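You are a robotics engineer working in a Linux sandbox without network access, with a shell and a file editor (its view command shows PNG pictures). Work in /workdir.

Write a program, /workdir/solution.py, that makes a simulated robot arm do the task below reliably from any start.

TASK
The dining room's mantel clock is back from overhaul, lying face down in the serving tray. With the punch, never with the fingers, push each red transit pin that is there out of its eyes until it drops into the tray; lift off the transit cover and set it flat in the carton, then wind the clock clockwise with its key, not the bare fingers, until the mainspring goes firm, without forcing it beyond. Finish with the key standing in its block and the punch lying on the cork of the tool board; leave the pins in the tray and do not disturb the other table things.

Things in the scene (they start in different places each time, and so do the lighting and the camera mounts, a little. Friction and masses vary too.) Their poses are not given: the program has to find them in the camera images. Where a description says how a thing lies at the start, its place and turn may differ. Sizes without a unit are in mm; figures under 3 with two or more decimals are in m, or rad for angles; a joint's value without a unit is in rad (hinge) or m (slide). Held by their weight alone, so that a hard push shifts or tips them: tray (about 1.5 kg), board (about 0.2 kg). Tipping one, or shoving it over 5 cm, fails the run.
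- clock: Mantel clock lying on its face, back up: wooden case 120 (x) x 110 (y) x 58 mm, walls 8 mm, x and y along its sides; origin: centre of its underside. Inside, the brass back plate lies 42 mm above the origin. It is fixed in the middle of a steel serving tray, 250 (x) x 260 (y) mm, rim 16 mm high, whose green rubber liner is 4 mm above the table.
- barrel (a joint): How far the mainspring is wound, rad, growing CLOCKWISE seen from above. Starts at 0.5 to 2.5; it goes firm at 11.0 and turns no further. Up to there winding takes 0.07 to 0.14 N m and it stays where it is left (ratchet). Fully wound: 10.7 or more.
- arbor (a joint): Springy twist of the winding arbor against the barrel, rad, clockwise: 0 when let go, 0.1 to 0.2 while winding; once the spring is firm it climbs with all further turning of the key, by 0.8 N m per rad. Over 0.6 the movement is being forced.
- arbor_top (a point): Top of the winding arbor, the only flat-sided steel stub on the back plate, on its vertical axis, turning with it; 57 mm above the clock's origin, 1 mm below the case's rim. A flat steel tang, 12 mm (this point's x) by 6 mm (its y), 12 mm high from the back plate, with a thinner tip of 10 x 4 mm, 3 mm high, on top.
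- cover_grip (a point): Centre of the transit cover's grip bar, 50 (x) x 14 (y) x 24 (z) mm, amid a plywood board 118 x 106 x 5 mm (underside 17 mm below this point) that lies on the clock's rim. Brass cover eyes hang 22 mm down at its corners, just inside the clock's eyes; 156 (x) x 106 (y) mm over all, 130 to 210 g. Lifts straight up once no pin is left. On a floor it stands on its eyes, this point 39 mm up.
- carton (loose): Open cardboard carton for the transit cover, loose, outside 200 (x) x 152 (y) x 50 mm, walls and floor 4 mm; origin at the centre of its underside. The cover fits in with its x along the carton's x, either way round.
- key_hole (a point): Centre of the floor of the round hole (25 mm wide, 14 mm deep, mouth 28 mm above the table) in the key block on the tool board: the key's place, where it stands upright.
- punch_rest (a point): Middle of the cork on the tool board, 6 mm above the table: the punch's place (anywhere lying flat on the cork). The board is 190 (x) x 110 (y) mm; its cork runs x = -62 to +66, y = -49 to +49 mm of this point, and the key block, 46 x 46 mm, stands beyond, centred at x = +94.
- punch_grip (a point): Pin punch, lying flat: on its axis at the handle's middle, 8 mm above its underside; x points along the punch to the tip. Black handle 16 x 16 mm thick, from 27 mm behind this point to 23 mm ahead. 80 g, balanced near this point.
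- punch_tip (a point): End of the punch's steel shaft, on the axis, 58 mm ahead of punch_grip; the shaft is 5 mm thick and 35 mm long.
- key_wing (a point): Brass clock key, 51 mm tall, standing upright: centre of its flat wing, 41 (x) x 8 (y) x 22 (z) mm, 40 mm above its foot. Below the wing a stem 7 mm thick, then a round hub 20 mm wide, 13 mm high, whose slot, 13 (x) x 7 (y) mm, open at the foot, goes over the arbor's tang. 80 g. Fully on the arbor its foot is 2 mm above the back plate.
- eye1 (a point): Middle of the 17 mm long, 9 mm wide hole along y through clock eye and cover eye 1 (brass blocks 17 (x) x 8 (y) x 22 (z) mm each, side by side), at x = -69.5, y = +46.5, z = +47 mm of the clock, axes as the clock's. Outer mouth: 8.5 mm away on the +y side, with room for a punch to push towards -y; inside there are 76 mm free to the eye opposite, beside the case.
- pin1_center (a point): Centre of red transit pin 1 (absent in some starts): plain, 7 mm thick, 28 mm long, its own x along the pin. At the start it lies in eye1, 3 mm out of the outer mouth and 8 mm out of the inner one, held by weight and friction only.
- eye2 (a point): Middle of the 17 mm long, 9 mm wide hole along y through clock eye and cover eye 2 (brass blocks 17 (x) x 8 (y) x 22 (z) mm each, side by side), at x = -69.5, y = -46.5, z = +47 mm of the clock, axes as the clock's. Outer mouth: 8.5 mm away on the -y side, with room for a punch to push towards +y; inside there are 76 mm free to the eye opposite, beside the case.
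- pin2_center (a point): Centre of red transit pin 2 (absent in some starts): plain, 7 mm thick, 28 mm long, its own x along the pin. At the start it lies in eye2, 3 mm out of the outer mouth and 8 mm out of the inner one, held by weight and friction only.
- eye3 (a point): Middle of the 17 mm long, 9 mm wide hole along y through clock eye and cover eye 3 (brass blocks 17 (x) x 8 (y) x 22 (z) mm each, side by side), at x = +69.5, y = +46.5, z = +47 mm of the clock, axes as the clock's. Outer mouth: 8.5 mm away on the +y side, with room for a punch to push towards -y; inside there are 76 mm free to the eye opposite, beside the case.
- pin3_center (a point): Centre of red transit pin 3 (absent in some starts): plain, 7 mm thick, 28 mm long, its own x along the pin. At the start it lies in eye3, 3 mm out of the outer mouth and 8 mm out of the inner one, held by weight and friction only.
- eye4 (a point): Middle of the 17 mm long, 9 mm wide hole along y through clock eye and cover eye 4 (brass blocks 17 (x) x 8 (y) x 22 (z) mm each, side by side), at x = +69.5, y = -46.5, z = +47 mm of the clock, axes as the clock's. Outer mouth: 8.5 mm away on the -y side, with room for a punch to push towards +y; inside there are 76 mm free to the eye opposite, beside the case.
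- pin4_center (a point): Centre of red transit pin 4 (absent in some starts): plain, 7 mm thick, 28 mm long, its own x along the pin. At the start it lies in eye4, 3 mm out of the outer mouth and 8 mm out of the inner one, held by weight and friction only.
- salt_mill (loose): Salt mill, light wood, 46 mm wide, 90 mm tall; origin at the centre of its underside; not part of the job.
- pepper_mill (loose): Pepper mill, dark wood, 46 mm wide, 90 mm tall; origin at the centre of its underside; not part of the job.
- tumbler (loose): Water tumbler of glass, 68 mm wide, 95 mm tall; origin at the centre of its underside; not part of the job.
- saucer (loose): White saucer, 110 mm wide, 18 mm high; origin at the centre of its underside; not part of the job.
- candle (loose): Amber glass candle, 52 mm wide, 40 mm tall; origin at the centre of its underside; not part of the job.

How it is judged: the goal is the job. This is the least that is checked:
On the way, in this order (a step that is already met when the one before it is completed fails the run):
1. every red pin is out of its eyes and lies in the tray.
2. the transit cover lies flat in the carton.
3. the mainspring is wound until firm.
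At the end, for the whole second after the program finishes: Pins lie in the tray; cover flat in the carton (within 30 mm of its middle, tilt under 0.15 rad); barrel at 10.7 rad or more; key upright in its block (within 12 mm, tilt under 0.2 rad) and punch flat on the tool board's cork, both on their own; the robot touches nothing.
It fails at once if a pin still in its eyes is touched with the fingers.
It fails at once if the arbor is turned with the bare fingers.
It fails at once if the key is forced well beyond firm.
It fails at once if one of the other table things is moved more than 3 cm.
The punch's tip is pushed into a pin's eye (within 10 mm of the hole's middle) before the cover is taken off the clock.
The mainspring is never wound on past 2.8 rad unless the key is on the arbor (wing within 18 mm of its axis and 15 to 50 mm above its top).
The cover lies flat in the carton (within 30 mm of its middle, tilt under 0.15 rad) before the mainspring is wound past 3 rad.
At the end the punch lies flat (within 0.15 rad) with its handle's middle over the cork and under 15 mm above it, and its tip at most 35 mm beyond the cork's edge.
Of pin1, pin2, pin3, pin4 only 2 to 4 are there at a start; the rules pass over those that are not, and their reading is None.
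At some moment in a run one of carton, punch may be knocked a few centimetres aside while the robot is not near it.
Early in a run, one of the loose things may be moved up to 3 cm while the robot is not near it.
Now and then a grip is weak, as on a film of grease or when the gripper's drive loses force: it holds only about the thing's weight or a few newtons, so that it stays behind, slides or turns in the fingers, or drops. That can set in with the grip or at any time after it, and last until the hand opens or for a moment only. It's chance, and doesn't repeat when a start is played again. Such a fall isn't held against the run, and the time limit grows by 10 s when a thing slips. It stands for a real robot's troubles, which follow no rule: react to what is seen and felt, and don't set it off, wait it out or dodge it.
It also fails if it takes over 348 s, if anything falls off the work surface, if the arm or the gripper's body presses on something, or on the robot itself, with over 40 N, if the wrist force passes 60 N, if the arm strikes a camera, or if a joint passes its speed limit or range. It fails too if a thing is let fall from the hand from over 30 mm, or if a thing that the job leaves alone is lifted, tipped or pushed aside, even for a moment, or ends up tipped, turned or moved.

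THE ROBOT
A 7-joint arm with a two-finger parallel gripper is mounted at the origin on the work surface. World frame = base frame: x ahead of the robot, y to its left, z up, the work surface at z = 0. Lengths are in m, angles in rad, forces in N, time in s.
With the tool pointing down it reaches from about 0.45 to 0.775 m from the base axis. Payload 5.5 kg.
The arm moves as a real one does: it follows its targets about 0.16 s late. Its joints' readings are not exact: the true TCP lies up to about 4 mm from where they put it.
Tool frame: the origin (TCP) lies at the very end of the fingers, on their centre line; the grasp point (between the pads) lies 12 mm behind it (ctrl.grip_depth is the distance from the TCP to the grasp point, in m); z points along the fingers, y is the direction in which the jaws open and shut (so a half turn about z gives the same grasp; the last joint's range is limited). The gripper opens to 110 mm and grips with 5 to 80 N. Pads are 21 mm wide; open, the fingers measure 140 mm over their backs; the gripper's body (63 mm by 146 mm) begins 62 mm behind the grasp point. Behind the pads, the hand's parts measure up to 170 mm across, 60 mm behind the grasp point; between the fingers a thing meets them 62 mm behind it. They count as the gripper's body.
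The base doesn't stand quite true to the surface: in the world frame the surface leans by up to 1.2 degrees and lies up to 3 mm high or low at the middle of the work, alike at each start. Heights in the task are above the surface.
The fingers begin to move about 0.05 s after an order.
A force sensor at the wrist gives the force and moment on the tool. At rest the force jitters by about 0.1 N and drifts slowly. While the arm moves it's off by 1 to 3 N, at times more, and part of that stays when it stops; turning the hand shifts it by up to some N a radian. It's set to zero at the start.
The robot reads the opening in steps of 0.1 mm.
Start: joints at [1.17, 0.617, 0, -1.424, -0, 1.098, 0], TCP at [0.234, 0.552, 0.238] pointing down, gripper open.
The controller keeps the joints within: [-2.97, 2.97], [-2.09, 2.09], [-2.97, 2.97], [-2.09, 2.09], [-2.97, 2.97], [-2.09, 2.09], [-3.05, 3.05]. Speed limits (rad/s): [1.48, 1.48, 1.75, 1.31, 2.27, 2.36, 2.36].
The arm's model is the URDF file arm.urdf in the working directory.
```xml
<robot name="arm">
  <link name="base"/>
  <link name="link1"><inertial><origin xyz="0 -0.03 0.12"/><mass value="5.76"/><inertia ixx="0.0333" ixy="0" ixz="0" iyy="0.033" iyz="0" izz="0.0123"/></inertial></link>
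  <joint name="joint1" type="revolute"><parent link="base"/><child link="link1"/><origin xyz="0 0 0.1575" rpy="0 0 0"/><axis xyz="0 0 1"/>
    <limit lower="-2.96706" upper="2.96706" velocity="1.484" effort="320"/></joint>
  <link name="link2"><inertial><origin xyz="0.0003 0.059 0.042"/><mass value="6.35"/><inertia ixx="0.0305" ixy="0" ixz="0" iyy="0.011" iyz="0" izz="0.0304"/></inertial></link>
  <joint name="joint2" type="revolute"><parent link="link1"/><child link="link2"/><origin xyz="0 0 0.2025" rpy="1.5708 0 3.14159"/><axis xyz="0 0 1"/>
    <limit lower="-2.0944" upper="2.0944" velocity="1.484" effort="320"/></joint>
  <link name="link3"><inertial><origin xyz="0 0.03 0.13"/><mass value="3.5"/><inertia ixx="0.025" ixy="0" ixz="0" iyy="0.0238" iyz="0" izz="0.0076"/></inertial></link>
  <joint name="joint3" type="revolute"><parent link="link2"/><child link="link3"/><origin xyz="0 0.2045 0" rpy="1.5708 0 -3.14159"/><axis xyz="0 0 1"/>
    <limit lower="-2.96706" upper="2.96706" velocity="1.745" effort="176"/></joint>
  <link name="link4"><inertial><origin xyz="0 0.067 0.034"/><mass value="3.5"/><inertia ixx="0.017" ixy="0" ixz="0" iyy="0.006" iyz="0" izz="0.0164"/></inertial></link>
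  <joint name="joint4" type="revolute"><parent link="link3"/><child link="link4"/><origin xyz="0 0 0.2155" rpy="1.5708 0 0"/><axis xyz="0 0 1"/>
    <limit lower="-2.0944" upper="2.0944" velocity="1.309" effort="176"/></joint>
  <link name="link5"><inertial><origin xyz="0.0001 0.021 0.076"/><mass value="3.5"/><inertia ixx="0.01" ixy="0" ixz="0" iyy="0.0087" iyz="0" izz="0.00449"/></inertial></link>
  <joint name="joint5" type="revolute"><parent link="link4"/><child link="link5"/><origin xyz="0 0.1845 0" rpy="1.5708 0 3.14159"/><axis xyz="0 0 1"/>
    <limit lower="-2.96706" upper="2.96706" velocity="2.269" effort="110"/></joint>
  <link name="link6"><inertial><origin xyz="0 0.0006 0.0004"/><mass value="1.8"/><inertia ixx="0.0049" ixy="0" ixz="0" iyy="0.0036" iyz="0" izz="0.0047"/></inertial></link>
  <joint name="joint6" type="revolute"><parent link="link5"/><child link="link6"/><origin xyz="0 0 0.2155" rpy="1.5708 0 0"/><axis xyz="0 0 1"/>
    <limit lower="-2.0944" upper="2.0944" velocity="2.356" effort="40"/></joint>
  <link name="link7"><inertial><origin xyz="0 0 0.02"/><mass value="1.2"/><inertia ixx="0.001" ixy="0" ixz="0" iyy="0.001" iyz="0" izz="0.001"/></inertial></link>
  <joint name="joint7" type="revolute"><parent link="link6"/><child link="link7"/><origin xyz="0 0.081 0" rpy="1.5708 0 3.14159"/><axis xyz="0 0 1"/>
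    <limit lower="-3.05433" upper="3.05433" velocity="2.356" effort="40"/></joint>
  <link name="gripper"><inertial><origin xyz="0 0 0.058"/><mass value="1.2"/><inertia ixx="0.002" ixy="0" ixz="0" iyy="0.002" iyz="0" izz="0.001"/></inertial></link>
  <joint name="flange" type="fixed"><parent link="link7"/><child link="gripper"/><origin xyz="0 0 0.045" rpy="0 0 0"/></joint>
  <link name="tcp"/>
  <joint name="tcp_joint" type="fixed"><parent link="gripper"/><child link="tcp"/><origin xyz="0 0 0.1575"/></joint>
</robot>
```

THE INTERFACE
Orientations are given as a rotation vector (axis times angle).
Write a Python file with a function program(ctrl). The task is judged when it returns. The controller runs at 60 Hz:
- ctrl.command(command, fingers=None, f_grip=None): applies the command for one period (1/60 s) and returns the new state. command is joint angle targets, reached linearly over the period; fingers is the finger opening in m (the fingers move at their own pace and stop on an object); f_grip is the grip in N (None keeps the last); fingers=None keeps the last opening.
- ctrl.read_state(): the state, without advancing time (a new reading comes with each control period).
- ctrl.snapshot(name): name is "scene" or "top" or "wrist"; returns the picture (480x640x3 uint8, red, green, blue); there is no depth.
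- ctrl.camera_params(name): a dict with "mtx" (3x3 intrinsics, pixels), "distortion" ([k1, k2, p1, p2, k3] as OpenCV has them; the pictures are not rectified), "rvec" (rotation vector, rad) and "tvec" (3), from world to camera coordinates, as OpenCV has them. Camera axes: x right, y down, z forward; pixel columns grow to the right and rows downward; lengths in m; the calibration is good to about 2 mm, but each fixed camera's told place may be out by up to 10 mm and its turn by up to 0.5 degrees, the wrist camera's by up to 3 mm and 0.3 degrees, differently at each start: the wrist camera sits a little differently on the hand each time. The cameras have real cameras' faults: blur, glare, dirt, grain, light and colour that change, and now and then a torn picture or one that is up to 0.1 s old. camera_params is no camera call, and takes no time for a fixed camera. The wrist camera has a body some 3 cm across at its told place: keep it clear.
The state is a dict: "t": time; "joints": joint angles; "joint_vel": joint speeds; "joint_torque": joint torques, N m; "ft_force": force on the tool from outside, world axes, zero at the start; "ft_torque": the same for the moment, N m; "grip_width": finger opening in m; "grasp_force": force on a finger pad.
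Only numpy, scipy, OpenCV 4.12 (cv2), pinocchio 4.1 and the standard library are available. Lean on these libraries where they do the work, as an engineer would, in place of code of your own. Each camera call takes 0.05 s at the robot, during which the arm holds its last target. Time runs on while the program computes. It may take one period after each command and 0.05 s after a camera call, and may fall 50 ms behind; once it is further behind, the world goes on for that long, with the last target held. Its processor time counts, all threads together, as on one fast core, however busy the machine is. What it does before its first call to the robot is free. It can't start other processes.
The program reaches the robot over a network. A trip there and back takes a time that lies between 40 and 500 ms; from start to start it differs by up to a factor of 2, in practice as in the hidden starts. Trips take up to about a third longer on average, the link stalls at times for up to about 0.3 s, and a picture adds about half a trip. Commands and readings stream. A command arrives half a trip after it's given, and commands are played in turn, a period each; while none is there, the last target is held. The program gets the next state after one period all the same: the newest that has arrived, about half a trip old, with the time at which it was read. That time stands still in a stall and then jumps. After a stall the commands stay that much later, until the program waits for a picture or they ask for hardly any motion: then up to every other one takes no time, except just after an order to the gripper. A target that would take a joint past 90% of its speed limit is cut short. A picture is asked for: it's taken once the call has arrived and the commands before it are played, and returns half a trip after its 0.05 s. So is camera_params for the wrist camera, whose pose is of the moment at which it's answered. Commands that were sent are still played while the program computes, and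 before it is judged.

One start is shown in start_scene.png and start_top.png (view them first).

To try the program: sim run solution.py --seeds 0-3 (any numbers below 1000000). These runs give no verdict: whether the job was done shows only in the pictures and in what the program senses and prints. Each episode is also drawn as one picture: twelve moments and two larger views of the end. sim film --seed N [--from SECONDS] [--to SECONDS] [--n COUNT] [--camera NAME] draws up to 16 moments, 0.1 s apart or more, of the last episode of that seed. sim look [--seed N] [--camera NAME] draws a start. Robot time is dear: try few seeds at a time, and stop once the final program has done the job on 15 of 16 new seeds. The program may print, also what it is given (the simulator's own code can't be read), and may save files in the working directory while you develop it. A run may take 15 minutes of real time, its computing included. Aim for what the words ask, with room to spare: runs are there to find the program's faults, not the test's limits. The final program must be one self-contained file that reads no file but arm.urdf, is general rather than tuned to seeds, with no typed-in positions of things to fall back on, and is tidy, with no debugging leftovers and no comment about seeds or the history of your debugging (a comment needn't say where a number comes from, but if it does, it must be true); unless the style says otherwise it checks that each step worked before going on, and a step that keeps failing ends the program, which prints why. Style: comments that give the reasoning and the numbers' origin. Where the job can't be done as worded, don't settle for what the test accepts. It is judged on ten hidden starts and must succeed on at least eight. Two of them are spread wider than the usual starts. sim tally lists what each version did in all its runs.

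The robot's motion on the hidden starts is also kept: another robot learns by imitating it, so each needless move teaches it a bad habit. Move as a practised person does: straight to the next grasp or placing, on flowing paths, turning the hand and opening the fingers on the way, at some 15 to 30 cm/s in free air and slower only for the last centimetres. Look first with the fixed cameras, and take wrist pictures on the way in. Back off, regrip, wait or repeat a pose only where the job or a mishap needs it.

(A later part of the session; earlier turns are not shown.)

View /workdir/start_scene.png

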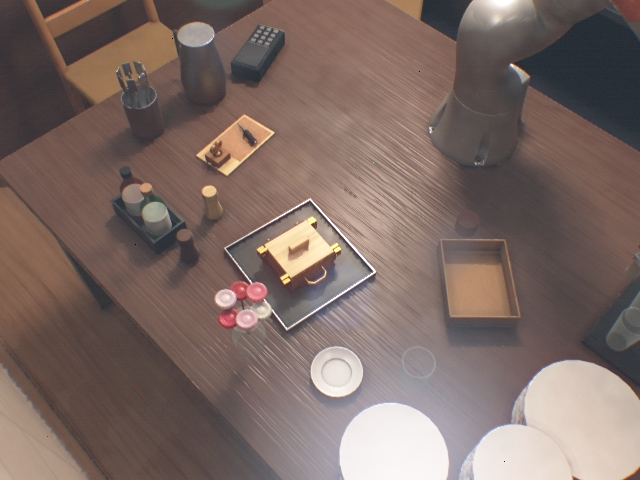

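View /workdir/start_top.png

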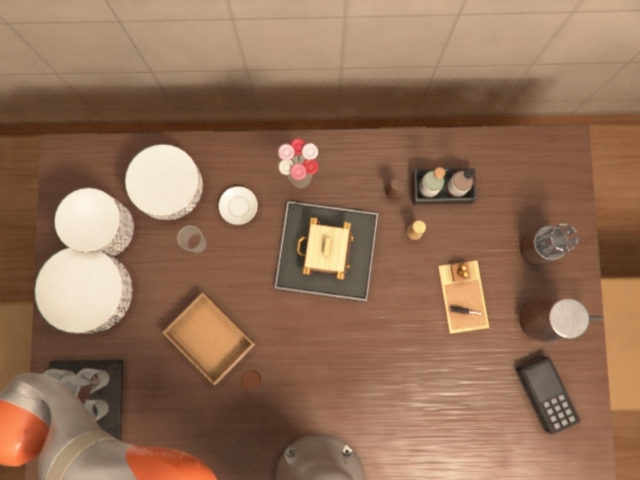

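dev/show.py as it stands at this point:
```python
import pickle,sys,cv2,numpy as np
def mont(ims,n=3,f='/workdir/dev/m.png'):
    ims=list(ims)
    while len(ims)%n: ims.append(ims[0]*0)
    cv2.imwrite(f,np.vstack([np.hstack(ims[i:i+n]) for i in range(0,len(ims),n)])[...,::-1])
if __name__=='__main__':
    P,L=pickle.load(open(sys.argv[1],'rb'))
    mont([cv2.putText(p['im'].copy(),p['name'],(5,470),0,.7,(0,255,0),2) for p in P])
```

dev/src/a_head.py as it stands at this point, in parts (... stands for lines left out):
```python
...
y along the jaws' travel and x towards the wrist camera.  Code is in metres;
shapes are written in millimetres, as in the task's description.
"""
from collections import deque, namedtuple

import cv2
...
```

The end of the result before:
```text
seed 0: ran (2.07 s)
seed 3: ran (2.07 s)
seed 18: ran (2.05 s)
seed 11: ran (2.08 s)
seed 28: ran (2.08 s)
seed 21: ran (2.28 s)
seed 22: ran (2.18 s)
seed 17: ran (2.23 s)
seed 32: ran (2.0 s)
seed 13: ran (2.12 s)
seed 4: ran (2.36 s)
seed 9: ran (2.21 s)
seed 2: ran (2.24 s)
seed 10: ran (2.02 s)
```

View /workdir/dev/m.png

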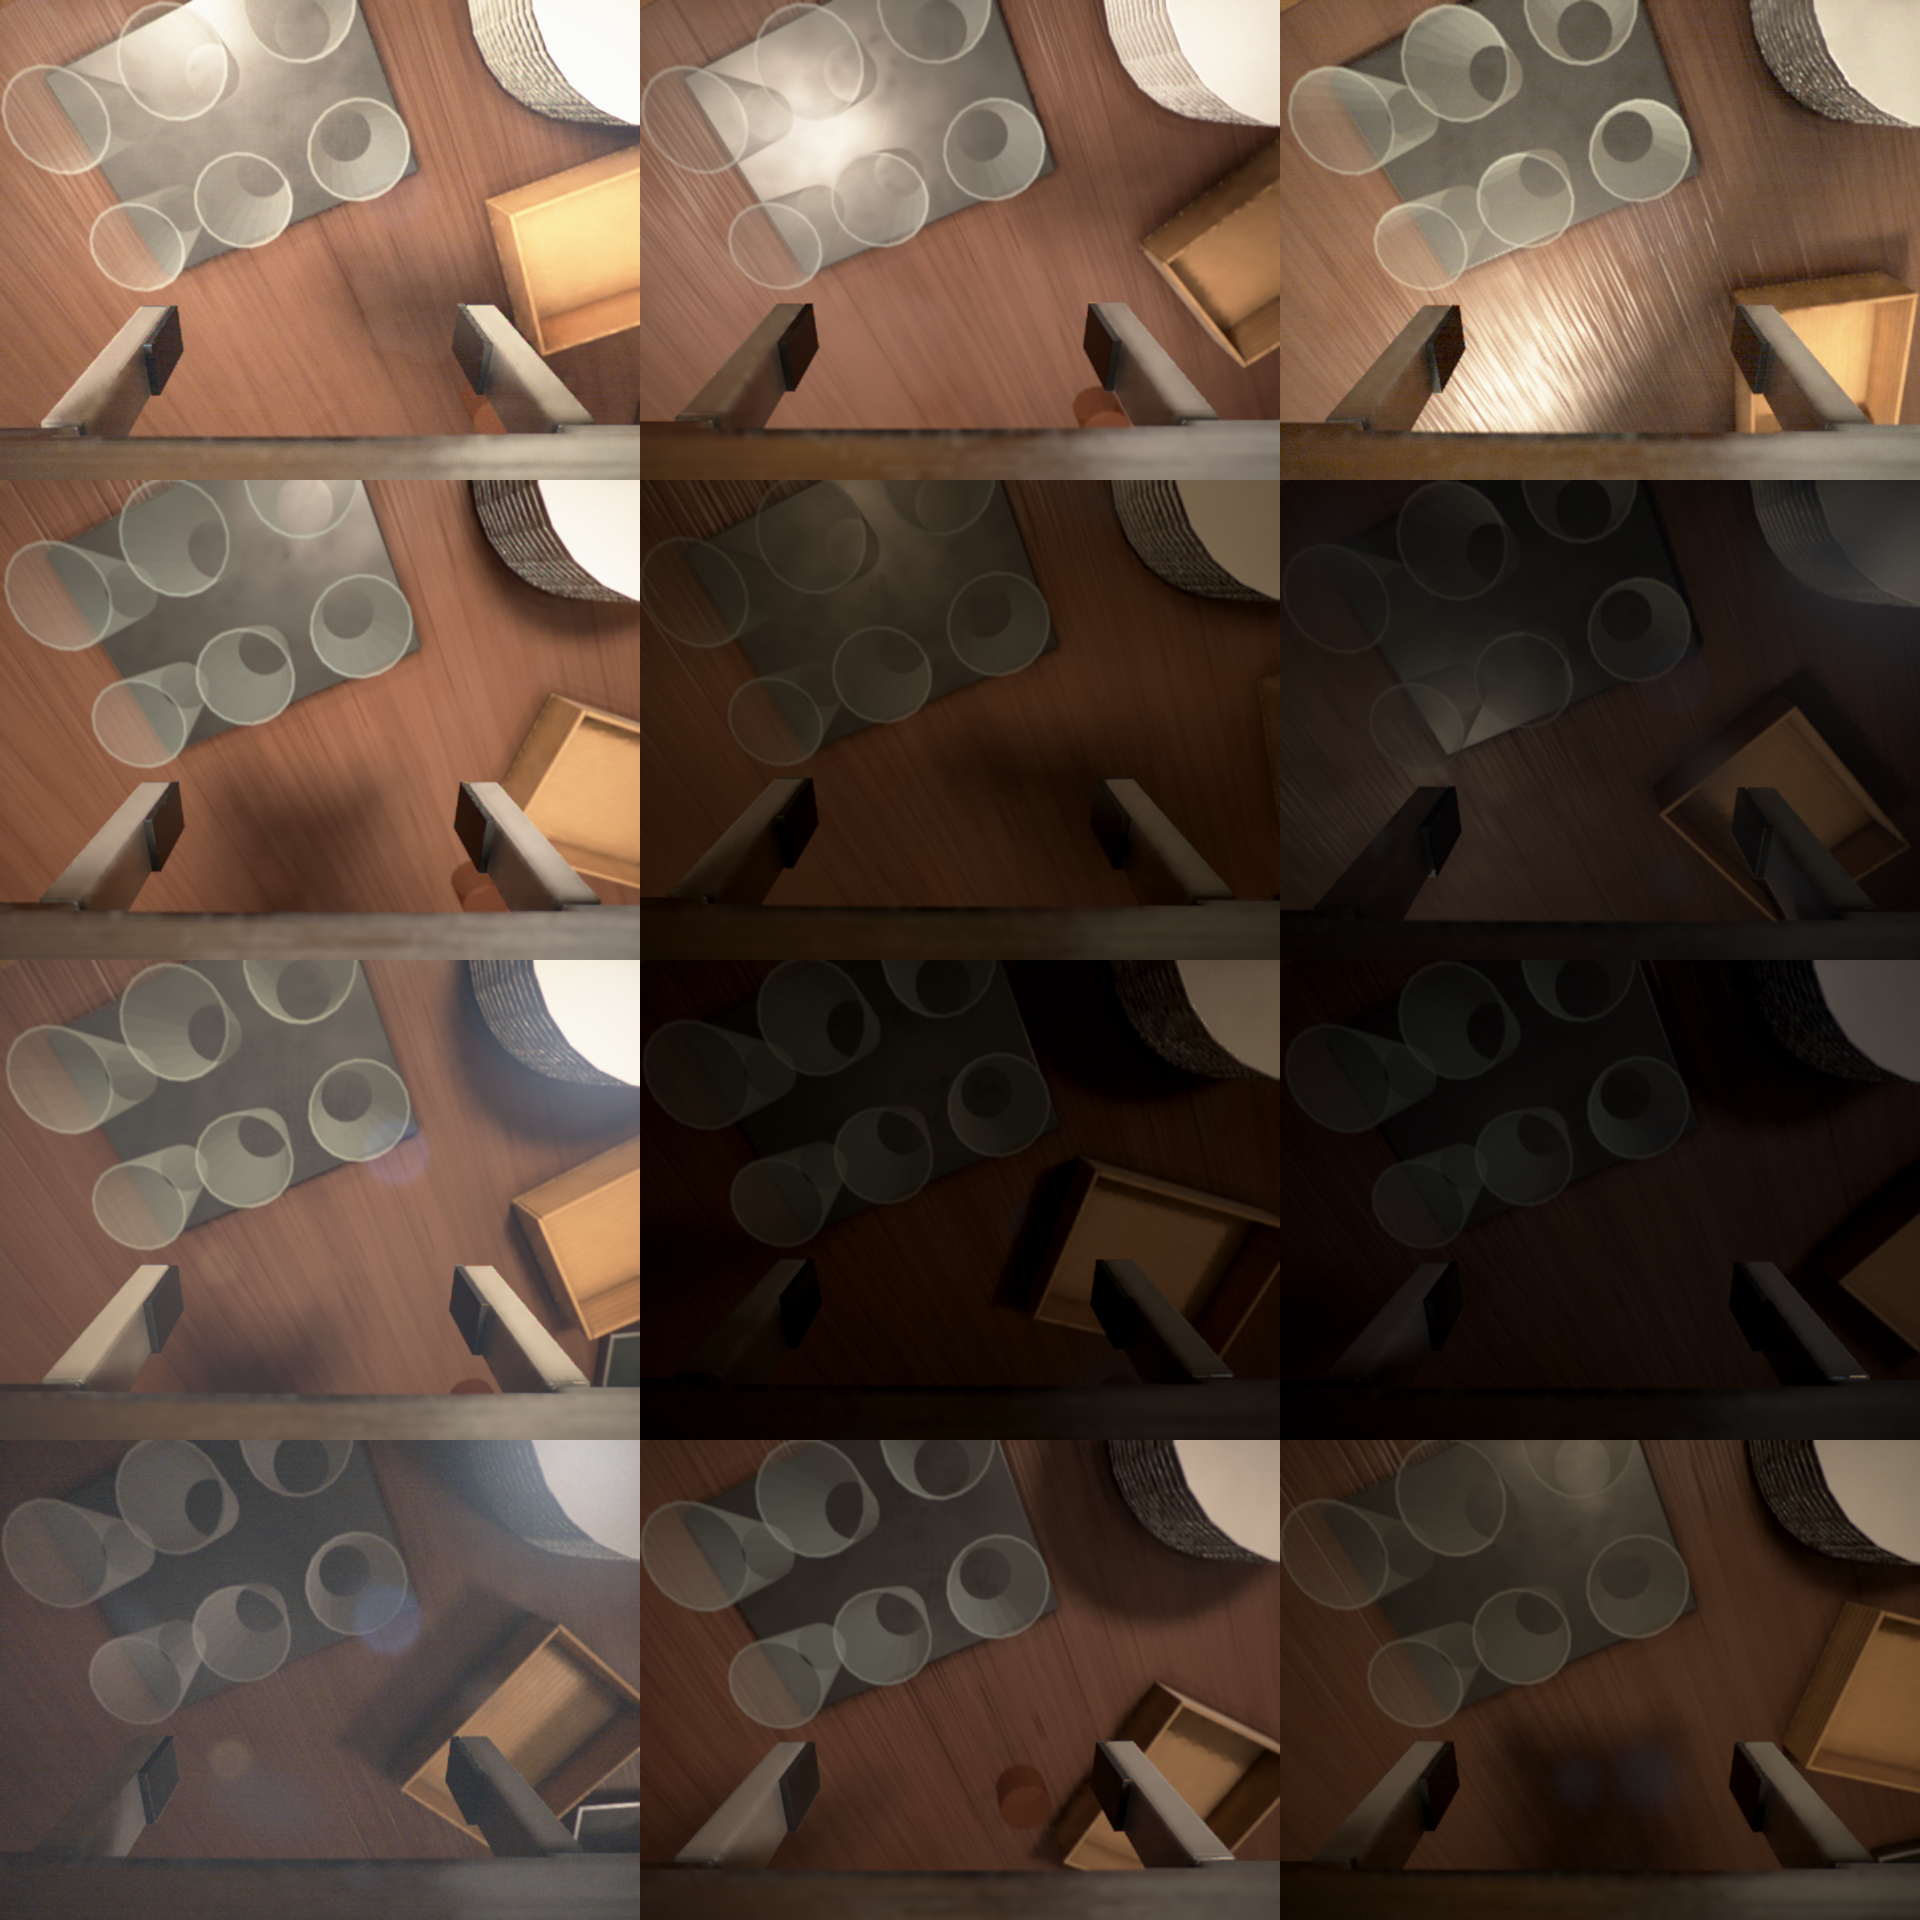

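```bash
cd /workdir/dev; cat > src/c_outline.py <<'E'

# ---------------------------------------------------------------- outlines

# An outline is an array with one row per point on a thing's edges: its place,
# the edge's direction, the direction out of the thing, the colour channel in
# which the thing is the lighter (zeros: any contrast will do), and the height
# of the side face below the edge.
AT, ALONG, OUT, CHANNEL, SIDE = slice(0, 3), slice(3, 6), slice(6, 9), slice(9, 12), 12
ANY = (0.0, 0.0, 0.0)
DARK = (-0.4, -0.5, -0.1)
LIGHT_WOOD = (0.5, 0.7, -0.3)
BLACK_ON_CORK = (-1.0, -0.2, 0.3)
GREY_ON_CORK = (-1.0, 0.0, 1.0)


def edge(a, b, out, channel, side=0, step=4):
    """Outline of the straight edge from a to b (mm), clear of its corners."""
    a, b = np.array(a, float), np.array(b, float)
    length = np.linalg.norm(b - a)
    along, margin = (b - a) / length, min(1.5, length / 3)
    return np.array([np.r_[MM * (a + s * along), along, out, channel, MM * side]
                     for s in np.linspace(margin, length - margin, max(2, round(length / step)))])


def rectangle(x0, x1, y0, y1, z, channel, side=0, step=4):
    return np.vstack([edge((x0, y0, z), (x0, y1, z), (-1, 0, 0), channel, side, step),
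                      edge((x1, y0, z), (x1, y1, z), (1, 0, 0), channel, side, step),
                      edge((x0, y0, z), (x1, y0, z), (0, -1, 0), channel, side, step),
                      edge((x0, y1, z), (x1, y1, z), (0, 1, 0), channel, side, step)])


def moved(T, outline):
    result = outline.copy()
    result[:, AT] = apply(T, outline[:, AT])
    result[:, ALONG], result[:, OUT] = outline[:, ALONG] @ T[:3, :3].T, outline[:, OUT] @ T[:3, :3].T
    return result


def box(x0, x1, y0, y1, z0, z1):
    return MM * grid((x0, x1), (y0, y1), (z0, z1))


def cylinder(axis, start, end, radius, centre=(0, 0)):
    """Points on the end circles of a cylinder along axis 0, 1 or 2 (mm)."""
    angles = np.linspace(0, 2 * np.pi, 24, endpoint=False)
    ring = radius * np.c_[np.cos(angles), np.sin(angles)] + centre
    return MM * np.vstack([np.insert(ring, axis, level, axis=1) for level in (start, end)])


def silhouette(view, T, parts, step=2.5):
    """Outline of convex parts [(points, channel)] as seen with their frame at T."""
    hulls, rows = [], []
    eye = inverse(T)[:3, 3]
    for points, _ in parts:
        pixels = np.float32(view.project(apply(T, points)))
        order = cv2.convexHull(pixels, returnPoints=False)[:, 0]
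        hulls.append((points[order], pixels[order]))
    for index, ((corners, pixels), (_, channel)) in enumerate(zip(hulls, parts)):
        corners, pixels = np.vstack([corners, corners[:1]]), np.vstack([pixels, pixels[:1]])
        run = np.r_[0, np.cumsum(np.linalg.norm(np.diff(pixels, axis=0), axis=1))]
        marks = np.arange(step / 2, run[-1], step)
        k = np.searchsorted(run, marks) - 1
        along = corners[k + 1] - corners[k]
        at = corners[k] + along * ((marks - run[k]) / (run[k + 1] - run[k]))[:, None]
        out = np.cross(along, at - eye)
        out *= np.sign(np.sum(out * (at - corners.mean(0)), 1))[:, None]
        keep = [all(cv2.pointPolygonTest(other, (float(u), float(v)), True) < -1.5
                    for j, (_, other) in enumerate(hulls) if j != index)
                for u, v in view.project(apply(T, at))]
        rows.append(np.c_[at, unit(along), unit(out), np.tile((*channel, 0), (len(at), 1))][keep])
    return np.vstack(rows)


def unit(vectors):
    return vectors / (np.linalg.norm(vectors, axis=-1, keepdims=True) + 1e-12)


def cover_outline():
    """The cover's board and its eyes' arms, in the clock's frame (board top at z = 63)."""
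    rows = []
    for s in (1, -1):
        rows += [edge((59 * s, -34, 63), (59 * s, 34, 63), (s, 0, 0), LIGHT_WOOD, 5),
                 edge((-57, 53 * s, 63), (57, 53 * s, 63), (0, s, 0), LIGHT_WOOD, 5)]
        for t in (1, -1):
            rows += [edge((78 * s, 38 * t, 63), (78 * s, 46 * t, 63), (s, 0, 0), LIGHT_WOOD, 27, 2),
                     edge((62 * s, 38 * t, 63), (78 * s, 38 * t, 63), (0, -t, 0), LIGHT_WOOD, 27, 2)]
    return np.vstack(rows)


def clock_eyes_outline():
    return np.vstack([row for s in (1, -1) for t in (1, -1) for row in (
        edge((78 * s, 47 * t, 58), (78 * s, 55 * t, 58), (s, 0, 0), LIGHT_WOOD, 22, 2),
        edge((62 * s, 55 * t, 58), (78 * s, 55 * t, 58), (0, t, 0), LIGHT_WOOD, 22, 2))])


def finger_outline(opening):
    """Edges of both fingers in the hand's frame.  The pads' thickness (3 mm) and
    length (25 mm) were read off wrist pictures."""
    rows = []
    for s in (1, -1):
        face, joint, back = (s * (opening / MM / 2 + y) for y in (0, 3, 14.8))
        rows += [edge((10.5, joint, 0), (10.5, back, 0), (0, 0, -1), ANY, step=2),
                 edge((10.5, face, 0), (10.5, joint, 0), (0, 0, -1), DARK),
                 edge((10.5, joint, 0), (10.5, joint, 25), (0, s, 0), DARK),
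                 edge((10.3, back, 0), (10.3, back, 45), (0, s, 0), ANY, step=6),
                 edge((-10.5, face, 25), (-10.5, joint, 25), (-1, 0, 0), DARK)]
        if opening > 0.025:     # closer than this, the pads' faces are seen edge on
            rows += [edge((-10.5, face, 0), (10.5, face, 0), (0, -s, 0), ANY),
                     edge((-10.5, face, 0), (-10.5, face, 25), (0, -s, 0), ANY)]
    return np.vstack(rows)


COVER = cover_outline()
CLOCK_EYES = clock_eyes_outline()
COVERED_CLOCK = np.vstack([COVER, CLOCK_EYES])
# The board's frame is at punch_rest; its ends were measured against the cork in wrist pictures.
BOARD = rectangle(-70, 120, -55, 55, 0, LIGHT_WOOD, 6, 5)
BOARD = BOARD[(BOARD[:, 0] < 0.119) | (abs(BOARD[:, 1]) > 0.03)]     # the key block hides this part
# The rim is a thin light line; the edges on both its sides count.
CARTON = np.vstack([rectangle(-100, 100, -76, 76, 50, LIGHT_WOOD, step=8),
                    rectangle(-96, 96, -72, 72, 50, DARK, step=8)])
PUNCH_PARTS = [(cylinder(0, -26, 23, 7.6), BLACK_ON_CORK), (cylinder(0, 23, 58, 2.5), GREY_ON_CORK)]


def in_picture(view, T, outline, focal=0.0):
    """Pixels and outward pixel normals of an outline whose frame is at T."""
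    at = outline[:, AT]
    pixels, ahead, outside = (view.project(apply(T, at + MM * shift), focal)
                              for shift in (0, outline[:, ALONG], outline[:, OUT]))
    normals = unit(ahead - pixels)[:, ::-1] * (1, -1)
    return pixels, normals * np.sign(np.sum((outside - pixels) * normals, 1))[:, None]


def crisp(view, T, outline, limit=1.0):
    """Without the edges whose side face shows: lit or shaded, it would pass for the edge."""
    pixels, normals = in_picture(view, T, outline)
    foot = view.project(apply(T, outline[:, AT] - outline[:, SIDE, None] * (0, 0, 1)))
    return outline[np.sum((foot - pixels) * normals, 1) < limit]


def contrast(change, channels):
    """How well colour changes across edges (inside minus outside) suit the edges' channels."""
    signed = np.sum(change * channels, -1)
    return np.where(np.any(channels, -1), signed, 0.5 * np.linalg.norm(change, axis=-1))


def search(view, T, outline, shifts, turns=(0.0,), blur=1.5):
    """Try an outline at every shift and turn (about z) in its own frame.

    Returns the best frame and its score: the share of the outline's points
    that lie on a clear edge.
    """
    image = cv2.GaussianBlur(view.image, (0, 0), blur)
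    scale = 2.5 * blur / 8          # a step of height 1 gives a slope of 1
    slopes = [cv2.Sobel(image, -1, dx, 1 - dx, scale=scale) for dx in (1, 0)]
    for slope in slopes:
        slope[view.free == 0] = 0
    best = (-np.inf, T)
    for turn in turns:
        turned = moved(placed(yaw=turn), outline)
        normals = np.float32(in_picture(view, T, turned)[1])
        points = np.float32(apply(T, turned[:, AT])) + np.float32(shifts @ T[:3, :3].T)[:, None]
        pixels = view.project(points)
        change = -sum(sample(slope, pixels) * normals[:, k, None] for k, slope in enumerate(slopes))
        strength = contrast(change, np.float32(outline[:, CHANNEL]))
        scores = np.mean(strength / (abs(strength) + 0.1), 1)
        if scores.max() > best[0]:
            best = (float(scores.max()), T @ placed(shifts[scores.argmax()], turn))
    return best[1], best[0]


def find_edges(view, T, outline, reach, focal=0.0):
    """The best edge within reach (pixels) of each point: (pixels, normals, weights)."""
    pixels, normals = in_picture(view, T, outline, focal)
    steps = span(reach + 2, 0.5)
    lines = pixels[:, None] + normals[:, None] * steps[:, None]
    tangents = (normals[:, ::-1] * (1, -1))[:, None]
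    profile = sum(sample(view.image, lines + k * tangents, cv2.INTER_CUBIC) for k in (-2, -1, 0, 1, 2)) / 5
    change = profile[:, :-6] + profile[:, 1:-5] + profile[:, 2:-4] \
        - profile[:, 4:-2] - profile[:, 5:-1] - profile[:, 6:]
    strength, steps = contrast(change / 2, outline[:, None, CHANNEL]), steps[3:-3]
    peaks = (strength[:, 1:-1] >= strength[:, :-2]) & (strength[:, 1:-1] > strength[:, 2:])
    rank = peaks * strength[:, 1:-1] * np.exp(-0.5 * (steps[1:-1] / reach) ** 2)
    rows, k = np.arange(len(outline)), rank.argmax(1) + 1
    before, top, after = (strength[rows, k + d] for d in (-1, 0, 1))
    offset = steps[k] + 0.5 * np.clip(0.5 * (before - after) / (before - 2 * top + after - 1e-9), -1, 1)
    weights = (rank.max(1) > 0) * top ** 2 / (top ** 2 + 0.06 ** 2)
    return pixels + normals * offset[:, None], normals, weights


def adjust(view, outlines, frames, mean, covariance, start=None, focal=lambda x: 0.0, reaches=(4, 2.5, 2)):
    """Fit parameters x, with a Gaussian prior, so that the outlines at frames(x) lie on edges.

    Returns x, its covariance, and for each outline the share of its points
    that found an edge within a pixel.  Each point counts as good to one pixel
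    only, since neighbours share their errors.  Light bleeds into dark, so one
    more unknown, of about 0.3 pixel, shifts all edges towards their dark side.
    """
    x = np.r_[mean if start is None else start, 0.0]
    mean, n = np.r_[mean, 0.0], len(mean)
    prior = np.zeros((n + 1, n + 1))
    prior[:n, :n], prior[n, n] = inverse(covariance), 1 / 0.3 ** 2
    polarity = np.concatenate([np.sign(outline[:, CHANNEL] @ BRIGHT) for outline in outlines])

    def misfit(x):
        pixels = np.vstack([view.project(apply(T, outline[:, AT]), focal(x))
                            for T, outline in zip(frames(x[:n]), outlines)])
        return np.sum((pixels - found) * normals, 1) + x[n] * polarity

    for reach in reaches:
        found, normals, weights = (np.concatenate(part) for part in zip(*(
            find_edges(view, T, outline, reach, focal(x)) for T, outline in zip(frames(x[:n]), outlines))))
        errors = misfit(x)
        slopes = np.array([misfit(x + 1e-5 * d) - errors for d in np.eye(n + 1)]).T / 1e-5
        step = np.zeros(n + 1)
        for scale in (reach, reach / 2, reach / 3, reach / 3):
            weighted = slopes.T * (weights / (1 + ((errors + slopes @ step) / scale) ** 2))
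            information = weighted @ slopes + prior
            step = -np.linalg.solve(information, weighted @ errors + prior @ (x - mean))
        x += step
    good = (abs(misfit(x)) < 1) & (weights > 0.25)
    shares = [part.mean() if len(part) else 0.0
              for part in np.split(good, np.cumsum([len(outline) for outline in outlines])[:-1])]
    return x[:n], inverse(information)[:n, :n], shares

E
cat > src/d_scene.py <<'E'

# ---------------------------------------------------------------- the estimate

class Kinematics:
    def __init__(self):
        self.model = pin.buildModelFromUrdf("arm.urdf")
        self.data = self.model.createData()
        self.tcp = self.model.getFrameId("tcp")

    def hand(self, joints):
        pin.framesForwardKinematics(self.model, self.data, joints)
        return self.data.oMf[self.tcp].homogeneous @ TOOL_TO_HAND

    def solve(self, T, joints):
        """Joint angles for hand pose T, from a near guess.  Joint 3 stays put: the elbow is kept up."""
        joints, used = joints.copy(), [0, 1, 3, 4, 5, 6]
        for _ in range(10):
            now = self.hand(joints)
            error = np.r_[T[:3, 3] - now[:3, 3], pin.log3(T[:3, :3] @ now[:3, :3].T)]
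            if abs(error).max() < 1e-6:
                return joints
            J = pin.computeFrameJacobian(self.model, self.data, joints, self.tcp, pin.LOCAL_WORLD_ALIGNED)
            joints[used] += np.linalg.solve(J[:, used], error)
        raise Failure(f"the arm cannot reach {T[:3, 3].round(3)}")


class Scene:
    """One Gaussian estimate of the robot's calibration, the table's lean and the big things' poses.

    Estimating them together makes the errors cancel where it matters, between
    the fingers and the thing in front of them.
    """
    JOINTS, MOUNT, FOCAL, TILT = slice(0, 7), slice(7, 13), 13, slice(14, 16)
    THINGS = {"clock": slice(16, 20), "board": slice(20, 24), "carton": slice(24, 28)}   # x, y, z, yaw

    def __init__(self, kinematics, camera_on_hand):
        self.kinematics, self.camera_on_hand = kinematics, camera_on_hand
        self.x = np.zeros(28)
        # Standard deviations, about half the limits stated for the robot: joint readings (4 mm at
        # the TCP), the wrist camera's place, turn and focal length (2 mm in 200), the table's lean.
        self.P = np.diag(np.r_[[0.002] * 7, [0.0018] * 3, [0.003] * 3, 0.005, [0.012] * 2, [1.0] * 12] ** 2)

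    def place(self, name, x, y, z, yaw):
        """Start a thing afresh from a rough pose."""
        block = self.THINGS[name]
        self.x[block] = x, y, z, yaw
        self.P[block, :] = self.P[:, block] = 0
        self.P[block, block] = np.diag([0.02, 0.02, 0.007, 0.1]) ** 2

    def loosen(self, name, distance, angle):
        """Allow for a thing having slid on the table."""
        block = self.THINGS[name]
        self.P[block, block] += np.diag([distance, distance, 0.2 * MM, angle]) ** 2

    def pose(self, name, x=None):
        x = self.x if x is None else x
        thing = x[self.THINGS[name]]
        return placed(thing[:3], thing[3], x[self.TILT])

    def hand(self, joints, x=None):
        return self.kinematics.hand(joints + (self.x if x is None else x)[self.JOINTS])

    def hand_in_camera(self, x=None):
        mount = (self.x if x is None else x)[self.MOUNT]
        return inverse(rigid(mount[:3]) @ self.camera_on_hand @ rigid(rotvec=mount[3:]))

    def world_in_camera(self, view, x=None):
        return self.hand_in_camera(x) @ inverse(self.hand(view.joints, x))

    def in_camera(self, view, name, x=None):
        return self.world_in_camera(view, x) @ self.pose(name, x)

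    def zoom(self, view):
        """A copy of a wrist view that projects with the estimated focal length."""
        result = copy(view)
        result.K = view.K @ np.diag([1 + self.x[self.FOCAL]] * 2 + [1])
        return result

    def update(self, view, outline, frame, start=None, needed=0.5):
        """Take in the edges of an outline at frame(x), if enough of them are found."""
        x, P, (share,) = adjust(view, [outline], lambda x: [frame(x)], self.x, self.P, start,
                                focal=lambda x: x[self.FOCAL])
        if share >= needed:
            self.x, self.P = x, P
        return share

    def see_fingers(self, view):
        """Calibrate the camera's mount on the fingers."""
        outline, start = finger_outline(view.opening), self.x.copy()
        doubt = np.sqrt(np.diag(self.P)[self.MOUNT][:3].max())
        if doubt > 1 * MM or not self.fingers_known:
            T = self.hand_in_camera()
            seen = copy(view)
            seen.free = np.ones_like(view.free)
            found, _ = search(self.zoom(seen), T, outline, MM * grid(span(4, 0.5), span(4, 0.5), span(3, 1)), blur=1)
            start[self.MOUNT][:3] -= (inverse(T) @ found)[:3, 3]
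        share = self.update(view, outline, self.hand_in_camera, start, 0.45)
        self.fingers_known |= share > 0.6
        return share

    def see(self, view, name, outline, reach=0.0, turns=(0.0,)):
        """Find a thing within reach of where it is thought to be; returns whether it is there."""
        zoomed, block = self.zoom(view), self.THINGS[name]
        T = self.in_camera(view, name)
        if reach:
            step = max(2 * MM, reach / 14)
            rough = crisp(zoomed, T, outline, 5)
            T, _ = search(zoomed, T, rough[::2], grid(span(reach, step), span(reach, step), [0]), turns, 3)
            T, _ = search(zoomed, T, rough, MM * grid(span(4, 1), span(4, 1), span(8, 4)), span(0.04, 0.02))
        outline = crisp(zoomed, T, outline)
        outline = outline[view.shows(in_picture(zoomed, T, outline)[0])]
        if len(outline) < 20:
            return 0
        start, world = self.x.copy(), inverse(self.world_in_camera(view)) @ T
        start[block] = *world[:3, 3], start[block][3] + wrap(yaw_of(world) - start[block][3])
        self.loosen(name, max(reach, 0.3 * MM), max(0.003, np.ptp(turns)))
        return self.update(view, outline, lambda x: self.in_camera(view, name, x), start)

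E
sed -i 's/^from collections import deque, namedtuple/from collections import deque, namedtuple\nfrom copy import copy/' src/a_head.py
sed -i 's/^        self.x = np.zeros(28)/        self.x = np.zeros(28)\n        self.fingers_known = False/' src/d_scene.py
cat > lib.py <<'E'
import sys,time,pickle,glob,os
os.chdir('/workdir')
for f in sorted(glob.glob('dev/src/*.py')): exec(compile(open(f).read(),f,'exec'))
sys.path.insert(0,'dev')
from show import mont
cv2.setNumThreads(1);np.set_printoptions(precision=3,suppress=True,linewidth=170)
def disp(v,k=2): return cv2.resize((np.clip(v.image/1.3,0,1)**.7*255).astype('u1'),None,fx=k,fy=k,interpolation=cv2.INTER_CUBIC)
def draw(im,v,T,o,c=(0,255,0),k=2):
    for p in v.project(apply(T,o[:,:3])): cv2.circle(im,tuple(np.round(np.clip((p+.5)*k-.5,-99,9999)).astype(int).tolist()),1,c,-1)
E
cat > t1.py <<'E'
from lib import *
kin=Kinematics();ims=[]
for f in sorted(glob.glob('dev/data/start_*')):
    d=pickle.load(open(f,'rb'));v=View(*d['wrist']);v.joints=d['s']['joints'];v.opening=d['s']['grip_width']
    S=Scene(kin,inverse(v.told@kin.hand(v.joints)));t=time.time();sh=S.see_fingers(v);t=time.time()-t
    print(f[9:],round(sh,2),S.x[7:14]*1e3,np.sqrt(np.diag(S.P))[7:10]*1e3,round(t,2))
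    vs=[View(*d[c]) for c in('top','scene')];half=np.arange(0,np.pi,np.pi/16);t=time.time()
    c,sc=locate(vs,TRAY_PATTERN,half);k,sk=locate(vs,CARTON_PATTERN,half,[c]);b,sb=locate(vs,BOARD_PATTERN,half,[c,k]);print('    ',c,k,b,time.time()-t)
    im=disp(v);draw(im,S.zoom(v),S.hand_in_camera(),finger_outline(v.opening));ims.append(im[570:870,60:1220])
mont(ims,2)
P,L=pickle.load(open('dev/data/s1.pkl','rb'))
def mk(p):
    v=View(p['im'],p['p']);v.joints=p['s']['joints'];v.opening=p['s']['grip_width'];return v
v=mk(P[0]);S=Scene(kin,inverse(v.told@kin.hand(v.joints)))
S.place('board',.39,-.28,.006,.26);S.place('clock',.535,.15,.004,.3);S.place('carton',.39,.42,0,.8)
for p in P:
    v=mk(p);n=p['name'];t=time.time();a=S.see_fingers(v);b=0
    v.free[425:]=0
    for s in(1,-1): v.hide(v.project(apply(S.hand_in_camera(),box(-10.5,10.5,s*v.opening*500,s*(v.opening*500+15),0,60))))
    th='board' if n in('board_hi','punch','key','key2') else 'carton' if n=='carton' else 'clock'
    if n!='start': b=S.see(v,th,{'board':BOARD,'clock':COVERED_CLOCK,'carton':CARTON}[th],.03 if n in('board_hi','clock_hi','carton') else 0,span(.08,.04) if n in('board_hi','clock_hi','carton') else [0])
    print(n,round(a,2),round(b,2),S.x[S.THINGS[th]]*1e3,S.x[:16].round(4)*1e3,round(time.time()-t,2))
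E
python3 t1.py
```

View /workdir/dev/m.png

```text
start_0.pkl 0.91 [ 1.323  1.161 -1.643  0.867  0.527  3.389  0.711] [0.376 0.472 0.724] 0.03
     [0.591 0.081 2.789] [ 0.487  0.412 -0.06 ] [ 0.521 -0.188  0.096] 0.619368314743042
start_10.pkl 0.89 [ 1.687 -1.369  0.8    0.036  1.639  2.13  -1.187] [0.408 0.483 0.737] 0.04
     [ 0.559 -0.025  2.885] [0.5   0.399 0.313] [ 0.409 -0.372  0.096] 0.6051845550537109
start_11.pkl 0.93 [ 2.414  0.936  0.275 -0.198 -1.519 -0.603 -0.505] [0.393 0.479 0.731] 0.04
     [ 0.588 -0.076  2.809] [0.353 0.284 1.294] [ 0.393 -0.377  2.925] 0.5959861278533936
start_13.pkl 0.94 [-0.094  1.583 -1.532  0.204 -1.134  0.055  1.648] [0.374 0.465 0.719] 0.03
     [0.615 0.025 2.965] [0.468 0.332 2.416] [ 0.404 -0.428  2.905] 0.4356117248535156
start_17.pkl 0.91 [-1.904 -0.34  -2.073  0.261 -0.571 -1.08   2.231] [0.372 0.464 0.719] 0.02
     [ 0.572  0.023 -0.1  ] [0.556 0.343 1.551] [ 0.473 -0.391  0.216] 0.4381222724914551
start_18.pkl 0.89 [ 1.585  0.61  -2.122  0.794 -0.674 -1.732  1.996] [0.378 0.469 0.708] 0.02
     [0.601 0.079 2.845] [0.351 0.364 1.923] [ 0.399 -0.276  0.02 ] 0.4509294033050537
start_2.pkl 0.94 [ 2.005  0.643 -0.249  0.585 -0.687 -1.932 -0.536] [0.379 0.469 0.727] 0.03
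     [0.548 0.089 2.865] [0.513 0.38  0.136] [ 0.487 -0.428  2.905] 0.4519941806793213
start_21.pkl 0.87 [-0.921  0.244 -0.764  0.042 -0.47   0.077  1.196] [0.394 0.474 0.722] 0.03
     [0.636 0.116 2.845] [0.377 0.399 2.436] [ 0.388 -0.252  0.176] 0.4487266540527344
start_22.pkl 0.9 [ 1.027  0.635  0.348 -0.115  0.643  2.907 -0.191] [0.392 0.476 0.733] 0.02
     [0.585 0.012 0.116] [0.508 0.306 2.043] [ 0.534 -0.26   0.04 ] 0.45650148391723633
start_28.pkl 0.84 [-1.355 -1.005  0.889 -1.042  0.197 -1.19   0.28 ] [0.413 0.485 0.737] 0.03
     [0.495 0.111 2.829] [0.369 0.385 0.529] [ 0.436 -0.308  0.313] 0.4384164810180664
start_3.pkl 0.87 [-0.31   0.307 -1.479  0.187  0.297  2.42   1.884] [0.374 0.468 0.718] 0.03
     [0.641 0.033 0.06 ] [0.369 0.3   0.705] [ 0.391 -0.396  0.116] 0.4436020851135254
start_32.pkl 0.94 [-0.456 -0.178 -1.596  0.308 -0.026 -1.206  1.481] [0.372 0.463 0.716] 0.03
     [0.535 0.06  3.025] [0.492 0.388 2.473] [ 0.441 -0.289 -0.08 ] 0.4533851146697998
start_4.pkl 0.96 [-0.5    0.408  1.549 -0.554  0.593  2.241 -1.236] [0.392 0.479 0.728] 0.03
     [0.628 0.031 2.849] [0.497 0.308 0.08 ] [ 0.415 -0.276  2.965] 0.499922513961792
start_9.pkl 0.9 [-0.126  1.331 -1.105  0.007 -0.381  1.418  1.23 ] [0.376 0.469 0.725] 0.03
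     [ 0.599 -0.001  0.196] [0.479 0.308 1.042] [ 0.513 -0.321  2.885] 0.48413681983947754
start 0.94 0 [535. 150.   4. 300.] [ 0.   0.   0.   0.   0.   0.   0.   1.1 -1.7 -0.6  0.6  1.   1.2  0.2  0.   0. ] 0.03
board_hi 0.76 1.0 [ 401.397 -300.011    5.913  293.23 ] [ 0.  -0.1 -0.   0.1 -0.  -0.1  0.   1.1 -1.6 -0.6  0.4  1.1  1.1  0.7  4.7  3.2] 0.07
punch 0.91 1.0 [ 400.74  -299.871    5.751  292.069] [ 0.  -0.2 -0.1 -0.  -0.1  0.2 -0.   1.3 -1.8 -0.7 -0.9  0.   1.5  1.7  9.2  3.8] 0.01
key 0.79 1.0 [ 401.523 -300.315    6.068  288.939] [ 0.  -0.4  0.1  0.6  0.7 -0.2  0.7  1.4 -1.8 -0.6 -1.5 -0.2  1.7  1.9  9.9  3.2] 0.01
key2 0.75 1.0 [ 401.866 -299.989    6.052  290.736] [ 0.  -0.3  0.5  0.4  0.9  0.1  1.   1.4 -2.  -0.6 -1.2 -0.8  2.1  1.7  9.2  3.6] 0.01
clock_hi 0.77 1.0 [542.4   141.187   8.965 321.014] [ 0.  -0.   0.6  0.3  1.   0.1  0.9  1.4 -2.1 -0.6 -1.3 -1.1  2.4  1.7  9.1  3.4] 0.09
p4hi 0.83 0.98 [541.827 140.608   8.68  317.647] [ 0.   0.2  0.2 -0.4  1.2  0.3  1.8  1.4 -2.2 -0.7 -1.6 -1.6  2.7  1.3  8.3  4.2] 0.01
p4 0.77 1.0 [542.056 141.305   8.689 316.487] [ 0.   0.3  0.4 -0.3  1.6  0.1  1.5  1.4 -2.2 -0.8 -1.5 -1.6  2.9  0.9  8.5  3.7] 0.01
p1hi 0.69 0.99 [541.833 141.634   8.509 317.764] [ 0.   0.4  0.4 -0.8  2.4  0.5  2.2  1.4 -2.1 -0.7 -1.3 -1.2  3.   1.4  9.9  4.1] 0.01
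p1 0.77 0.93 [541.924 141.295   8.779 317.538] [ 0.   0.1  0.5 -0.7  1.7  0.9  2.5  1.3 -2.1 -0.6 -0.9 -1.1  3.   1.2 10.7  4.5] 0.01
cover 0.74 0.92 [542.125 141.506   9.039 318.837] [ 0.  -0.   0.4 -0.5  1.3  1.   2.7  1.3 -2.1 -0.5 -0.6 -0.8  3.1  1.7 11.7  4.6] 0.01
carton 0.84 0.61 [385.989 414.283   1.235 794.614] [ 0.   0.1  0.1 -0.5  1.2  1.1  2.6  1.3 -2.1 -0.4 -0.3 -0.8  3.3  2.3 12.2  5.8] 0.09
```

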